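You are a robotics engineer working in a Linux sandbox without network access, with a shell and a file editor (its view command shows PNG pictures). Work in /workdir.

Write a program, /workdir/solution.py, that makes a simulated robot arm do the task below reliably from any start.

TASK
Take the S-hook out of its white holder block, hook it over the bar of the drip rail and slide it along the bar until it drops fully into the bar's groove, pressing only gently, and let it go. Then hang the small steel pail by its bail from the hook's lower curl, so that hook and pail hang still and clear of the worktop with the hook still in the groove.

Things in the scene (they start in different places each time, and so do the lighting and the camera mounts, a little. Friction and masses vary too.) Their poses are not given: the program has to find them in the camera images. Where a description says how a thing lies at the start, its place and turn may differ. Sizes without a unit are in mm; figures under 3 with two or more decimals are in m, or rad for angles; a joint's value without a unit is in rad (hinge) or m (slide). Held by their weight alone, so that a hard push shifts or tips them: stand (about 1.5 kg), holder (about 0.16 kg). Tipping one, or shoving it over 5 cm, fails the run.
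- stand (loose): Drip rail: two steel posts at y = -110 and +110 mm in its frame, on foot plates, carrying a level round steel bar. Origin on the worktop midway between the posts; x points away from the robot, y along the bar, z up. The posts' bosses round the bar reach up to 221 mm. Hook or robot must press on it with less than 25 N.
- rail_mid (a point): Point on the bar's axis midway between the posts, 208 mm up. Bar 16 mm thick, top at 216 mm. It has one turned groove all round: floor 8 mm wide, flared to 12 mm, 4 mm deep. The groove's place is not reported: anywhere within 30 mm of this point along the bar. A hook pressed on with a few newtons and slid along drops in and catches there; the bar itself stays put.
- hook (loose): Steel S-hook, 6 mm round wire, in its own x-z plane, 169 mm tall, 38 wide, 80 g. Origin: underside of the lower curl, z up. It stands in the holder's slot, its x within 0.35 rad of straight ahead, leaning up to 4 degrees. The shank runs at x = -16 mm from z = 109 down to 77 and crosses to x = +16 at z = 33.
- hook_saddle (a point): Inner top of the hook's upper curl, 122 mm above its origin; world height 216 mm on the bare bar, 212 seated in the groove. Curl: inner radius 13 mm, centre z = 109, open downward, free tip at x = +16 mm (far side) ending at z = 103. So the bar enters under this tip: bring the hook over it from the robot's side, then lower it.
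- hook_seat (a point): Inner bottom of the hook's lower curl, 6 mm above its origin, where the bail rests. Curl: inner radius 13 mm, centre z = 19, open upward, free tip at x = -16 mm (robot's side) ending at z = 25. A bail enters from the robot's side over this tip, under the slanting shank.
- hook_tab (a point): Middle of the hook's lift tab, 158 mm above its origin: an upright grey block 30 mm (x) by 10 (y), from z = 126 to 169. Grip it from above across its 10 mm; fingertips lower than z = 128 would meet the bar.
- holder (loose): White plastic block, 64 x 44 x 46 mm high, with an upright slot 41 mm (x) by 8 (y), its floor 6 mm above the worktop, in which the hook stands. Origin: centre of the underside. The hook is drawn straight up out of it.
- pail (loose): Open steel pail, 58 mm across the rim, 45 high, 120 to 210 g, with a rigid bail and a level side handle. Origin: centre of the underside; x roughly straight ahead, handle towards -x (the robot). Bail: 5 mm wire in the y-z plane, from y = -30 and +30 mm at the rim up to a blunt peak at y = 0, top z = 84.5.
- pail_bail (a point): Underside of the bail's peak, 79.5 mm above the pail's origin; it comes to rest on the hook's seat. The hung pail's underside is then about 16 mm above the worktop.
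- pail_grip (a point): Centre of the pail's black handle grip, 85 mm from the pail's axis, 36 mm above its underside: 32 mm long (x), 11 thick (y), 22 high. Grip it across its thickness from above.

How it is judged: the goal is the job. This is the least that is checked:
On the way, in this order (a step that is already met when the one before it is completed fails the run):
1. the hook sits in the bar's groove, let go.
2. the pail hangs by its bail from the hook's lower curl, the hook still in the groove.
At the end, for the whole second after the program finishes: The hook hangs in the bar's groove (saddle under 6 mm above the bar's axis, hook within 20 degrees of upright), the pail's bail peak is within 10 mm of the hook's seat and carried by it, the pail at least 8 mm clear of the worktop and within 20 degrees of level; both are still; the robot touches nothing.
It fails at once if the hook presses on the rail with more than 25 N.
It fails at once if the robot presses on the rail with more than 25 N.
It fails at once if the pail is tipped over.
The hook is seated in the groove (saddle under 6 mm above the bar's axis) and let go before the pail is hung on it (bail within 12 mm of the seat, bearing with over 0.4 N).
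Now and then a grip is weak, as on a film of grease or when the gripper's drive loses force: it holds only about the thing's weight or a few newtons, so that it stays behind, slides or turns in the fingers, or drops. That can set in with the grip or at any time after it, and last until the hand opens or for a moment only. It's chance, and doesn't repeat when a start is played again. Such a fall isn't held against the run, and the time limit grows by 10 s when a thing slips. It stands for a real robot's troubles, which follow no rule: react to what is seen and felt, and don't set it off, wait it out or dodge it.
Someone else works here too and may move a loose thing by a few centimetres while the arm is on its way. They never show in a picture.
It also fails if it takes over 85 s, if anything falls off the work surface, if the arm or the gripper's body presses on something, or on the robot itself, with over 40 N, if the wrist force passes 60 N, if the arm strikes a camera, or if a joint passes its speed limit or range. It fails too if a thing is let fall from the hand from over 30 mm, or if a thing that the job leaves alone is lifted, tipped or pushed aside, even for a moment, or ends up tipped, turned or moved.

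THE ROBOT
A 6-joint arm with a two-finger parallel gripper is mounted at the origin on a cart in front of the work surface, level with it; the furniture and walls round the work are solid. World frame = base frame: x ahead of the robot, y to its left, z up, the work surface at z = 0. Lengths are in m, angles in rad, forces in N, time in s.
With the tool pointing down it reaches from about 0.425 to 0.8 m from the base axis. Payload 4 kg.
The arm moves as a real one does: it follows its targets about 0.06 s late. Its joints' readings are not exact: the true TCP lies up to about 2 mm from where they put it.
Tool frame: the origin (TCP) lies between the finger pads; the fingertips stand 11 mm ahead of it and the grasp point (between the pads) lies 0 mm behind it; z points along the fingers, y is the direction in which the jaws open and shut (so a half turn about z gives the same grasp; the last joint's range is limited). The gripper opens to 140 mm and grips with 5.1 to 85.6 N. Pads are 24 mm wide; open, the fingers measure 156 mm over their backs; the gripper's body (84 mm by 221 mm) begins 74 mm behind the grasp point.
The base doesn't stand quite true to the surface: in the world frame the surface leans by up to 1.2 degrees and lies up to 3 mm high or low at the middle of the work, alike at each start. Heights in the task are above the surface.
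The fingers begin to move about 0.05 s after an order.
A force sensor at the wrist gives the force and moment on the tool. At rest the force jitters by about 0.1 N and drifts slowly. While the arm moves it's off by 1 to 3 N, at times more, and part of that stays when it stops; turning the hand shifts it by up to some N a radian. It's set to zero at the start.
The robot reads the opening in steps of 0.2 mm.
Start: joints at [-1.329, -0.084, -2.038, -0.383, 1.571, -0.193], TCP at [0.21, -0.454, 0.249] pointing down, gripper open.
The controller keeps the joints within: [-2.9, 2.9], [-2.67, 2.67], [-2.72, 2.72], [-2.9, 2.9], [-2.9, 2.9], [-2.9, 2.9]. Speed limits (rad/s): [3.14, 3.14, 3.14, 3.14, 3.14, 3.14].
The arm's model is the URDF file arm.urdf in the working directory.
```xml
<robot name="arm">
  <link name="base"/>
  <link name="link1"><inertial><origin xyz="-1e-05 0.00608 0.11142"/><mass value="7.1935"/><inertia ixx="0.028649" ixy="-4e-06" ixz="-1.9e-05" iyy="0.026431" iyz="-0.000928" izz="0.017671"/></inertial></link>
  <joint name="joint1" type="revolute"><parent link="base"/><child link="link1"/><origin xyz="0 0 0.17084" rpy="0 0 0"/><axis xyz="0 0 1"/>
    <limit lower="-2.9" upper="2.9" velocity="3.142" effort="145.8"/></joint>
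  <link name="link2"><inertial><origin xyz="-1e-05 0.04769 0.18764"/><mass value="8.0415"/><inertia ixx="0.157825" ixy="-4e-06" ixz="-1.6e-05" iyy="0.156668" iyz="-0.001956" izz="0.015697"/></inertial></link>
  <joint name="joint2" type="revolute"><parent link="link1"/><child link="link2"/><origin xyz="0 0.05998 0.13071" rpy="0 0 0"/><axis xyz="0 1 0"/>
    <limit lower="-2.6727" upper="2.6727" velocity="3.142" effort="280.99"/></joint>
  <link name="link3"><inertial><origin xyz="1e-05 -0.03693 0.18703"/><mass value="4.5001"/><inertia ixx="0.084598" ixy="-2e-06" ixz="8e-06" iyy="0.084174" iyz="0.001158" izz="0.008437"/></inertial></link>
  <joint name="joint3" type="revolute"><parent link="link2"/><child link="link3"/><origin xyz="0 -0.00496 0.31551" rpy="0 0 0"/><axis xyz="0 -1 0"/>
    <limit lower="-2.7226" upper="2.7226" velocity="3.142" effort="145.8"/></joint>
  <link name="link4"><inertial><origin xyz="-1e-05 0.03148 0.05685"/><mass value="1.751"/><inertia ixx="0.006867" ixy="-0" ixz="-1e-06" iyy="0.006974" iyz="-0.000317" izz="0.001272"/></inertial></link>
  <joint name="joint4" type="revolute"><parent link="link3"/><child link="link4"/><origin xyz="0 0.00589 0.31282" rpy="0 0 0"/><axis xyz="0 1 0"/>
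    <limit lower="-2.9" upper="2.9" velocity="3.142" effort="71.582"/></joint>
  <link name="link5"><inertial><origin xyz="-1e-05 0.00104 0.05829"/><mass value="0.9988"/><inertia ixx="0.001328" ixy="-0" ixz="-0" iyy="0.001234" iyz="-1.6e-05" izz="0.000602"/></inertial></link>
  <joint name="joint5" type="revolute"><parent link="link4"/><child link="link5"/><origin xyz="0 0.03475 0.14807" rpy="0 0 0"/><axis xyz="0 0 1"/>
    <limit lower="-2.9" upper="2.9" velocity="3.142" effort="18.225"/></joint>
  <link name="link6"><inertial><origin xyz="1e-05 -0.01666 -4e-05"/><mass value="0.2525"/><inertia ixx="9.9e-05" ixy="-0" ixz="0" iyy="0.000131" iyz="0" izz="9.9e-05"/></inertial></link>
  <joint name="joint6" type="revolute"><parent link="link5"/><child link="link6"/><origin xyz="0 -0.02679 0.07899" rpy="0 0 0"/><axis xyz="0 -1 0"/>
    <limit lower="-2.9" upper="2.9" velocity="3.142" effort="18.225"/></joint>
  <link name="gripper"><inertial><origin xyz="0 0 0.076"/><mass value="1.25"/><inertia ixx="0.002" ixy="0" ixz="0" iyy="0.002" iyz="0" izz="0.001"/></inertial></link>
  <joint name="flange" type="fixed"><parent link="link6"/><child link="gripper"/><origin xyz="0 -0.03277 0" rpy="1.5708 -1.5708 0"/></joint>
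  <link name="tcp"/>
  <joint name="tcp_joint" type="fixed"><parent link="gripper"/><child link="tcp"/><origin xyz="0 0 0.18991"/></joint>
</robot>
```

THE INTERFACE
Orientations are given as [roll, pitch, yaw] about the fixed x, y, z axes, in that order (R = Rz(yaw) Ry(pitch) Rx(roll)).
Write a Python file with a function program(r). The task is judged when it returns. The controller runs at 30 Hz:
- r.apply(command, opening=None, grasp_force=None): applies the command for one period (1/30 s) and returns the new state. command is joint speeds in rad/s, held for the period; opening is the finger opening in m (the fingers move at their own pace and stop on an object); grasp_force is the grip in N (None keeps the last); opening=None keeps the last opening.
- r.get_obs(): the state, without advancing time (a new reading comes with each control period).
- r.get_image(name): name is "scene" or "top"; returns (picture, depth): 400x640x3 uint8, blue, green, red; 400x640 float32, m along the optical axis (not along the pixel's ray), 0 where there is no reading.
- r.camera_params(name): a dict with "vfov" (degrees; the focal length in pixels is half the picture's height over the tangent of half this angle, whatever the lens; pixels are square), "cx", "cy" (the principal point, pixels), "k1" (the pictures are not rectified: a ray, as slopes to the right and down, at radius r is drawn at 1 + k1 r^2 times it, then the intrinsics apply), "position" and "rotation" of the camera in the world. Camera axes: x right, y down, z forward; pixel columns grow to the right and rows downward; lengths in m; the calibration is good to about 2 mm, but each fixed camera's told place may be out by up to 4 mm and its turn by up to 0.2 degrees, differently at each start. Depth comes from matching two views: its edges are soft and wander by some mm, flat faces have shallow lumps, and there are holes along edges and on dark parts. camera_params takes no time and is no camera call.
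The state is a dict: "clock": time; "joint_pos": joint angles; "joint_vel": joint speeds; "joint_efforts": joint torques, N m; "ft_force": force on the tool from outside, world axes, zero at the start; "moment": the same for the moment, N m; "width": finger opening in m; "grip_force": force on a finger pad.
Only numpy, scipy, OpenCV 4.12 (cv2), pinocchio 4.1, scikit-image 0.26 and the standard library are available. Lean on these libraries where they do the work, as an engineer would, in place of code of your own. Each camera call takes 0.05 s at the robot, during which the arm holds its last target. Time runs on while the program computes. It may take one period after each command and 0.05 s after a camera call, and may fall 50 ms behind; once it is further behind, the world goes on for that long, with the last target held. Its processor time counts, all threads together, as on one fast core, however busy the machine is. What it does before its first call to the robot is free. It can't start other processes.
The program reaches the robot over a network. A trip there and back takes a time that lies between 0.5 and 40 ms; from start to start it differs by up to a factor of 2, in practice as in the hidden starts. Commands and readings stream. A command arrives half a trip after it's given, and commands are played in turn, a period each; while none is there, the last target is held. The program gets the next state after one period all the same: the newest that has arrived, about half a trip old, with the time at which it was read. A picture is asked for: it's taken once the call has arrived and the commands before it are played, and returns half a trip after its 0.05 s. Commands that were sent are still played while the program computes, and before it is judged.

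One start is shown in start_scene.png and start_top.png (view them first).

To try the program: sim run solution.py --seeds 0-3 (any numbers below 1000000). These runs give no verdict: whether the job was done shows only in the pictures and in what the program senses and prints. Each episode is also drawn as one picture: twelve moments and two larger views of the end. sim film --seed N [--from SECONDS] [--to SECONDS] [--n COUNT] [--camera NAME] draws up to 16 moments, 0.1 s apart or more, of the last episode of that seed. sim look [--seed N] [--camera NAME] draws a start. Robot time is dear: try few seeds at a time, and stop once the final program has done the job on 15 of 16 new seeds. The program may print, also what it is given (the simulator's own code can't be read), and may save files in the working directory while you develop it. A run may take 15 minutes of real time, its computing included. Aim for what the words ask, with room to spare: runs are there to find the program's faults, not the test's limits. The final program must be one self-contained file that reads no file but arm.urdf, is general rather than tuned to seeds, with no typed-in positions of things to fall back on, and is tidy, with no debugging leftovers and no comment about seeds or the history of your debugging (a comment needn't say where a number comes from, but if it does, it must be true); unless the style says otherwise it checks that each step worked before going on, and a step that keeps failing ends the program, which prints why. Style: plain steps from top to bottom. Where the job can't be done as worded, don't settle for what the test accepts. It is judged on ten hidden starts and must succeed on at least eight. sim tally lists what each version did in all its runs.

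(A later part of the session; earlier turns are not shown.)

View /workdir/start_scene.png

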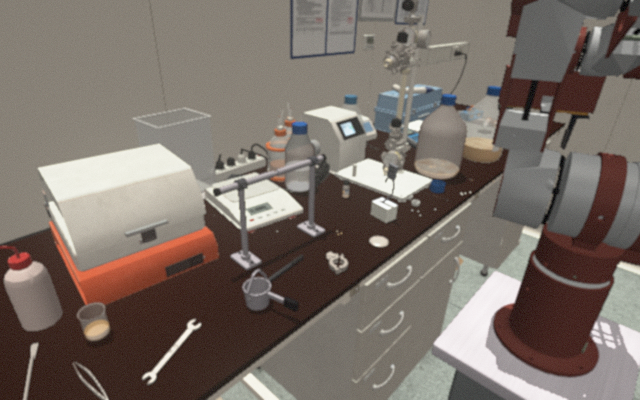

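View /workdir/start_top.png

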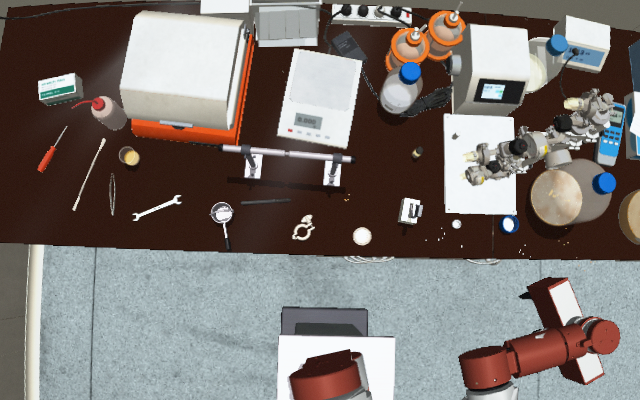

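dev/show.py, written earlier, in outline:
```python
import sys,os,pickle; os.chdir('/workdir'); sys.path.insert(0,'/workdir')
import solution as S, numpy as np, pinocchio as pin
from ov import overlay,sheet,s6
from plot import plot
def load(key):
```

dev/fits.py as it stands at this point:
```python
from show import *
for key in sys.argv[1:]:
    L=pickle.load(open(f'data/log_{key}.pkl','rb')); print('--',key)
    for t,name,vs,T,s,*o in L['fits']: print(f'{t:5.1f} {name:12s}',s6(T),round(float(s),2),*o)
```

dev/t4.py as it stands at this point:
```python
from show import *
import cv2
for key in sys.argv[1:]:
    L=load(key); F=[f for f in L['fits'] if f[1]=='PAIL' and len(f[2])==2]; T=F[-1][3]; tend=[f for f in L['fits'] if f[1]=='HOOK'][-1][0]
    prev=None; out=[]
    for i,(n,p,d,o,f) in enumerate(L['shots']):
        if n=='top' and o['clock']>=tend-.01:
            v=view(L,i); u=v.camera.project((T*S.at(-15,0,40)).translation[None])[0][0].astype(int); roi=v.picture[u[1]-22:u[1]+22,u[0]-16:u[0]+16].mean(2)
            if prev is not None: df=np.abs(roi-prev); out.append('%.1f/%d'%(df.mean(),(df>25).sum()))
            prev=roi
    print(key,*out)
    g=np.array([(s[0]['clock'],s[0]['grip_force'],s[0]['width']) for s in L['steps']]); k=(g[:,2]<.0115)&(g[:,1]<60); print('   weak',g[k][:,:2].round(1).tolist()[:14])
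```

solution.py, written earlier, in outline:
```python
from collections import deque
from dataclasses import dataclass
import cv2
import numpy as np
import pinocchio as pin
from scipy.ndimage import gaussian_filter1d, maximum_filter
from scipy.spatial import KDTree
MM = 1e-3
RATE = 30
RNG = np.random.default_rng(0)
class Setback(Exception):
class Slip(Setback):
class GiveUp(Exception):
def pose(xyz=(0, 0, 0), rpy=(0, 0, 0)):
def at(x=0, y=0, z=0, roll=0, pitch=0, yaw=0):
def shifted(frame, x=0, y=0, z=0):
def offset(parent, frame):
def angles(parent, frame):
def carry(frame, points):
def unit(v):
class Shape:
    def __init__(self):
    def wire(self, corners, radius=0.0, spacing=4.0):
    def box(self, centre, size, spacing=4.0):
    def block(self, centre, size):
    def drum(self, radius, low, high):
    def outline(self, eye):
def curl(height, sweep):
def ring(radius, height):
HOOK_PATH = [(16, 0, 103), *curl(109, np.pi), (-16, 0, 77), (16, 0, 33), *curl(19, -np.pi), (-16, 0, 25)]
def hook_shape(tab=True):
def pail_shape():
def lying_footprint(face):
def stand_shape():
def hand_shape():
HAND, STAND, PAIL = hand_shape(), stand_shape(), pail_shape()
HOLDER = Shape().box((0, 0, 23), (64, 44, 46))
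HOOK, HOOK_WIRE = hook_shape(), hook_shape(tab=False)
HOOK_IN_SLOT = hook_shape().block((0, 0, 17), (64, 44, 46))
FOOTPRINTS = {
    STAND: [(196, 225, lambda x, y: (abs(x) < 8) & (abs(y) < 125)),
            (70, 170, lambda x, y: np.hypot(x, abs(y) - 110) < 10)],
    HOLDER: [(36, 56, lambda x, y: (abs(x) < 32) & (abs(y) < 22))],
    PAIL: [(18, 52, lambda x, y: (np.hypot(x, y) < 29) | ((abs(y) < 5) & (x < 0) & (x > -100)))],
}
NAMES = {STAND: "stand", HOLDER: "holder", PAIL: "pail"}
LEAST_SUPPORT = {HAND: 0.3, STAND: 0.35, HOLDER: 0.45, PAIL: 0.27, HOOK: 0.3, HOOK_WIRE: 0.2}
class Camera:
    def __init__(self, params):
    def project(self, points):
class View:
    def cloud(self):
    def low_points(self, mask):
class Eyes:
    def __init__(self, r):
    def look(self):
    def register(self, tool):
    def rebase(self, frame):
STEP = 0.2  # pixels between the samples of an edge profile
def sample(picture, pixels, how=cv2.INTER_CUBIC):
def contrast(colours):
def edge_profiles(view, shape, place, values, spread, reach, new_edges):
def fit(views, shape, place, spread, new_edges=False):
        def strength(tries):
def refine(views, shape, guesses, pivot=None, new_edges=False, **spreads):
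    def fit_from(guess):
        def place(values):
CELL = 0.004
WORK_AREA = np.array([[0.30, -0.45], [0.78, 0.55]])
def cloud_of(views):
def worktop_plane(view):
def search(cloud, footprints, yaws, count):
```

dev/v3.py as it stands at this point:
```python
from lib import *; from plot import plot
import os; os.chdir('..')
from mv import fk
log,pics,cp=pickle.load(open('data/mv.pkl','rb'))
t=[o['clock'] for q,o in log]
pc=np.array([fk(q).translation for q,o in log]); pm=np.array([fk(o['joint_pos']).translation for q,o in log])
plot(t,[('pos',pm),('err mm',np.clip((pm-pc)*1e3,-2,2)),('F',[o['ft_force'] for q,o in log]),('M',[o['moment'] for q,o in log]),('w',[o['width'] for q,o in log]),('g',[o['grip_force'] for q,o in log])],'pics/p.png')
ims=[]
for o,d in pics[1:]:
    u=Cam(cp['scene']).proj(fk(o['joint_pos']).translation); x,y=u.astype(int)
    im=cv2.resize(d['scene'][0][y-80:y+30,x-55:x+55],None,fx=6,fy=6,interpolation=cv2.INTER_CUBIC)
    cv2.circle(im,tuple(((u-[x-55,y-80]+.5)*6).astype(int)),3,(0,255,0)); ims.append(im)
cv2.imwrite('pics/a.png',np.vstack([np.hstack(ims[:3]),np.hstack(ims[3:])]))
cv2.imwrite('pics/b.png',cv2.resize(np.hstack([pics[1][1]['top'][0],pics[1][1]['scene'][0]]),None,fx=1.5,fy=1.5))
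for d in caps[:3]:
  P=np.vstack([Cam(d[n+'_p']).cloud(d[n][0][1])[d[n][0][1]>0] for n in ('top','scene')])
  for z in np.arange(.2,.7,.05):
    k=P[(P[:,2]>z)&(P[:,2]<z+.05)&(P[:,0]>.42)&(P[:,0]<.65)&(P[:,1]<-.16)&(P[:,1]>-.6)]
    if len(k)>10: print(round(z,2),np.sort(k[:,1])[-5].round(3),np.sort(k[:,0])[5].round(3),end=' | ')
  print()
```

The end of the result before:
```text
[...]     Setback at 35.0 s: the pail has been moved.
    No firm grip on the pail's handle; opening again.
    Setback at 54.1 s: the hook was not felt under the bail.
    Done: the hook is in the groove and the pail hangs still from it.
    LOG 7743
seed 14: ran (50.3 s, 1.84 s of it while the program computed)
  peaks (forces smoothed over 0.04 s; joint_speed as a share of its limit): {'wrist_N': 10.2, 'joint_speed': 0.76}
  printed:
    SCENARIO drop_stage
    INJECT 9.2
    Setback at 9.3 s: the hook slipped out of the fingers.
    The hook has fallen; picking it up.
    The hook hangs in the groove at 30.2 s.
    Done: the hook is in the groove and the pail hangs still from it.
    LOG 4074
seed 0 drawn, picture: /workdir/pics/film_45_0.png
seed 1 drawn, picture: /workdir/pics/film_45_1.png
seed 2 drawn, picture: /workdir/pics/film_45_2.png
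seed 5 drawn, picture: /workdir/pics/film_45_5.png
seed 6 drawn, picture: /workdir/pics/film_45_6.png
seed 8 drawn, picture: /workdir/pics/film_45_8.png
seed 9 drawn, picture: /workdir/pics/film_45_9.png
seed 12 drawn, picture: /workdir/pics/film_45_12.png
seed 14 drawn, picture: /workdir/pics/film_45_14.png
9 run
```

```bash
cd /workdir/dev; cat > t7.py <<'E'
from show import *
from solution import *
import cv2
rows=[]
for key in sys.argv[1:]:
    L=load(key); n=len(L['shots']); V=[view(L,n-2),view(L,n-1)]; st=[f for f in L['fits'] if f[1]=='STAND'][-1][3]
    h=find_hook_lying(V); ob=find_obstacles(V,st); print(s6(st),s6(h),s6(flat_grip(h)))
    im=np.zeros((480,1000,3),np.uint8)
    for p in ob: cv2.circle(im,(int(550-p[1]*1e3),int(780-p[0]*1e3)),1,(0,255,0) if p[2]<.02 else (0,0,255),-1)
    for p in carry(h,HOOK.samples[:,:3]): cv2.circle(im,(int(550-p[1]*1e3),int(780-p[0]*1e3)),1,(255,255,255),-1)
    rows.append(np.hstack([overlay(v,[(HOOK,h)],120) for v in V]+[im]))
cv2.imwrite('pics/b.png',np.vstack(rows))
E
python3 t7.py 7746 5139; python3 fits.py 7743 | sed -n 15,60p; python3 show.py 7743 26 57 PAIL; python3 t4.py 7746
```

View /workdir/pics/b.png

View /workdir/pics/a.png

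View /workdir/pics/p.png

```text
[585.3 159.3   0.    0.   -0.    6.2] [530.  200.    7.6  89.9   0.   10.8] [558.6  49.7  11.  180.   -0.  100.8]
[589.4  18.8   0.    0.   -0.    3.8] [579.8 377.9   6.1 -90.    0.   72.8] [433.7 423.2  11.  180.    0.  -17.2]
 18.8 PAIL         [ 513.7 -160.4    0.     0.     0.   -15. ] 0.62 [0.22, 0.15, 0.14]
 20.9 PAIL         [ 513.5 -160.2    0.     0.     0.   -14.5] 0.48 []
 22.0 PAIL         [ 513.5 -160.     0.     0.     0.   -14.7] 0.5 []
 24.0 PAIL         [ 513.3 -159.4   31.9    0.     0.   -15. ] 0.46 []
 24.0 PAIL         [ 512.3 -159.8   34.1    0.     1.2  -15. ] 0.5 [0.38, 0.33]
 27.4 PAIL         [509.6  -2.2  34.4  -0.   -0.   -4.5] 0.16 []
 27.4 PAIL         [491.6  -6.7   4.8  -0.   19.3  -4.5] 0.32 [0.31, 0.3]
 29.4 PAIL         [489.8   2.3   0.    0.    0.   -4.5] 0.1 [0.09, 0.08]
 31.9 STAND        [572.   73.5   0.    0.    0.   -4.5] 0.84 []
 31.9 HOOK         [571.8  64.5  89.8  -0.1  -0.7  -7. ] 0.56 [0.56, 0.55]
 31.9 PAIL         [589.8  58.1  18.7  -2.4 -10.5  -3.4] 0.01 []
 31.9 PAIL         [502.2  -9.8   0.    0.    0.   -8.8] 0.38 [0.23, 0.15, 0.15]
 33.9 PAIL         [499.1 -13.1   0.    0.    0.   -8. ] 0.29 []
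 35.0 PAIL         [497.4 -11.5   0.    0.    0.   -8.1] 0.29 []
 37.4 STAND        [571.9  73.4   0.    0.    0.   -4.5] 0.86 []
 37.4 HOOK         [572.   64.5  90.   -0.1  -0.7  -7.4] 0.55 [0.55, 0.54]
 37.4 PAIL         [600.3  55.5  21.2  -3.5 -15.4  -8.1] 0.05 []
 37.4 PAIL         [502.3  -9.6   0.    0.    0.   -8.3] 0.38 [0.22, 0.14, 0.07]
 39.4 PAIL         [498.4 -11.3   0.    0.    0.   -7.6] 0.31 []
 40.5 PAIL         [498.1 -11.5   0.    0.    0.   -7.5] 0.28 []
 43.3 PAIL         [501.7  -7.5  32.    0.    0.   -8.3] 0.29 []
 43.3 PAIL         [486.9  -4.8   1.7   0.   24.2  -8.3] 0.27 [0.26, 0.25]
 45.2 PAIL         [515.9  70.9  36.1  -0.    0.   -4.5] 0.3 []
 45.2 PAIL         [510.9  71.2  22.3  -0.   14.   -4.5] 0.36 [0.32, 0.26]
 45.2 STAND        [572.   73.7   0.    0.    0.   -4.5] 0.99 []
 47.8 PAIL         [553.3  65.4  42.7  -0.    0.   -4.5] 0.28 []
 47.8 PAIL         [552.4  65.9  43.   -0.    2.3  -4.5] 0.31 [0.29, 0.14]
 49.6 PAIL         [570.3  63.8  38.4  -0.   -0.   -4.5] 0.21 []
 49.6 PAIL         [570.1  64.4  39.9  -0.    0.6  -4.5] 0.24 [0.15, 0.12]
 56.4 STAND        [571.9  73.5   0.    0.    0.   -4.5] 0.88 []
 56.4 HOOK         [594.4  55.4  89.4   0.1 -11.1  -3.9] 0.38 [0.38, 0.2]
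 56.4 PAIL         [571.   66.9   8.6   3.7  -2.4  -5.3] 0.53 []
 56.4 PAIL         [572.9  62.7   0.    0.    0.   -6.5] 0.54 [0.22, 0.15, 0.14]
 58.5 PAIL         [576.2  61.1   0.    0.    0.   -5.3] 0.31 []
 59.6 PAIL         [572.6  64.5   0.    0.    0.   -5.8] 0.27 []
 63.0 PAIL         [515.3  65.5  34.8  -0.    0.   -6.5] 0.42 []
 63.0 PAIL         [513.9  63.6  31.2  -0.    6.1  -6.5] 0.43 [0.35, 0.24]
 64.1 PAIL         [514.5  64.   34.8  -0.    0.   -4.5] 0.45 []
 64.1 PAIL         [513.2  63.8  34.9  -0.    1.1  -4.5] 0.45 [0.33, 0.29]
 64.1 STAND        [571.9  73.4   0.    0.    0.   -4.5] 0.95 []
 72.6 STAND        [571.8  73.3   0.    0.    0.   -4.5] 0.88 []
 72.6 HOOK         [579.4  63.1  89.7   0.5  -5.5  -9.4] 0.37 [0.36, 0.33]
 72.6 PAIL         [576.8  65.9  20.8   1.6  -1.1  -6.3] 0.53 []
Traceback (most recent call last):
  File "/workdir/dev/t4.py", line 4, in <module>
    L=load(key); F=[f for f in L['fits'] if f[1]=='PAIL' and len(f[2])==2]; T=F[-1][3]; tend=[f for f in L['fits'] if f[1]=='HOOK'][-1][0]
                                                                              ~^^^^
IndexError: list index out of range
```

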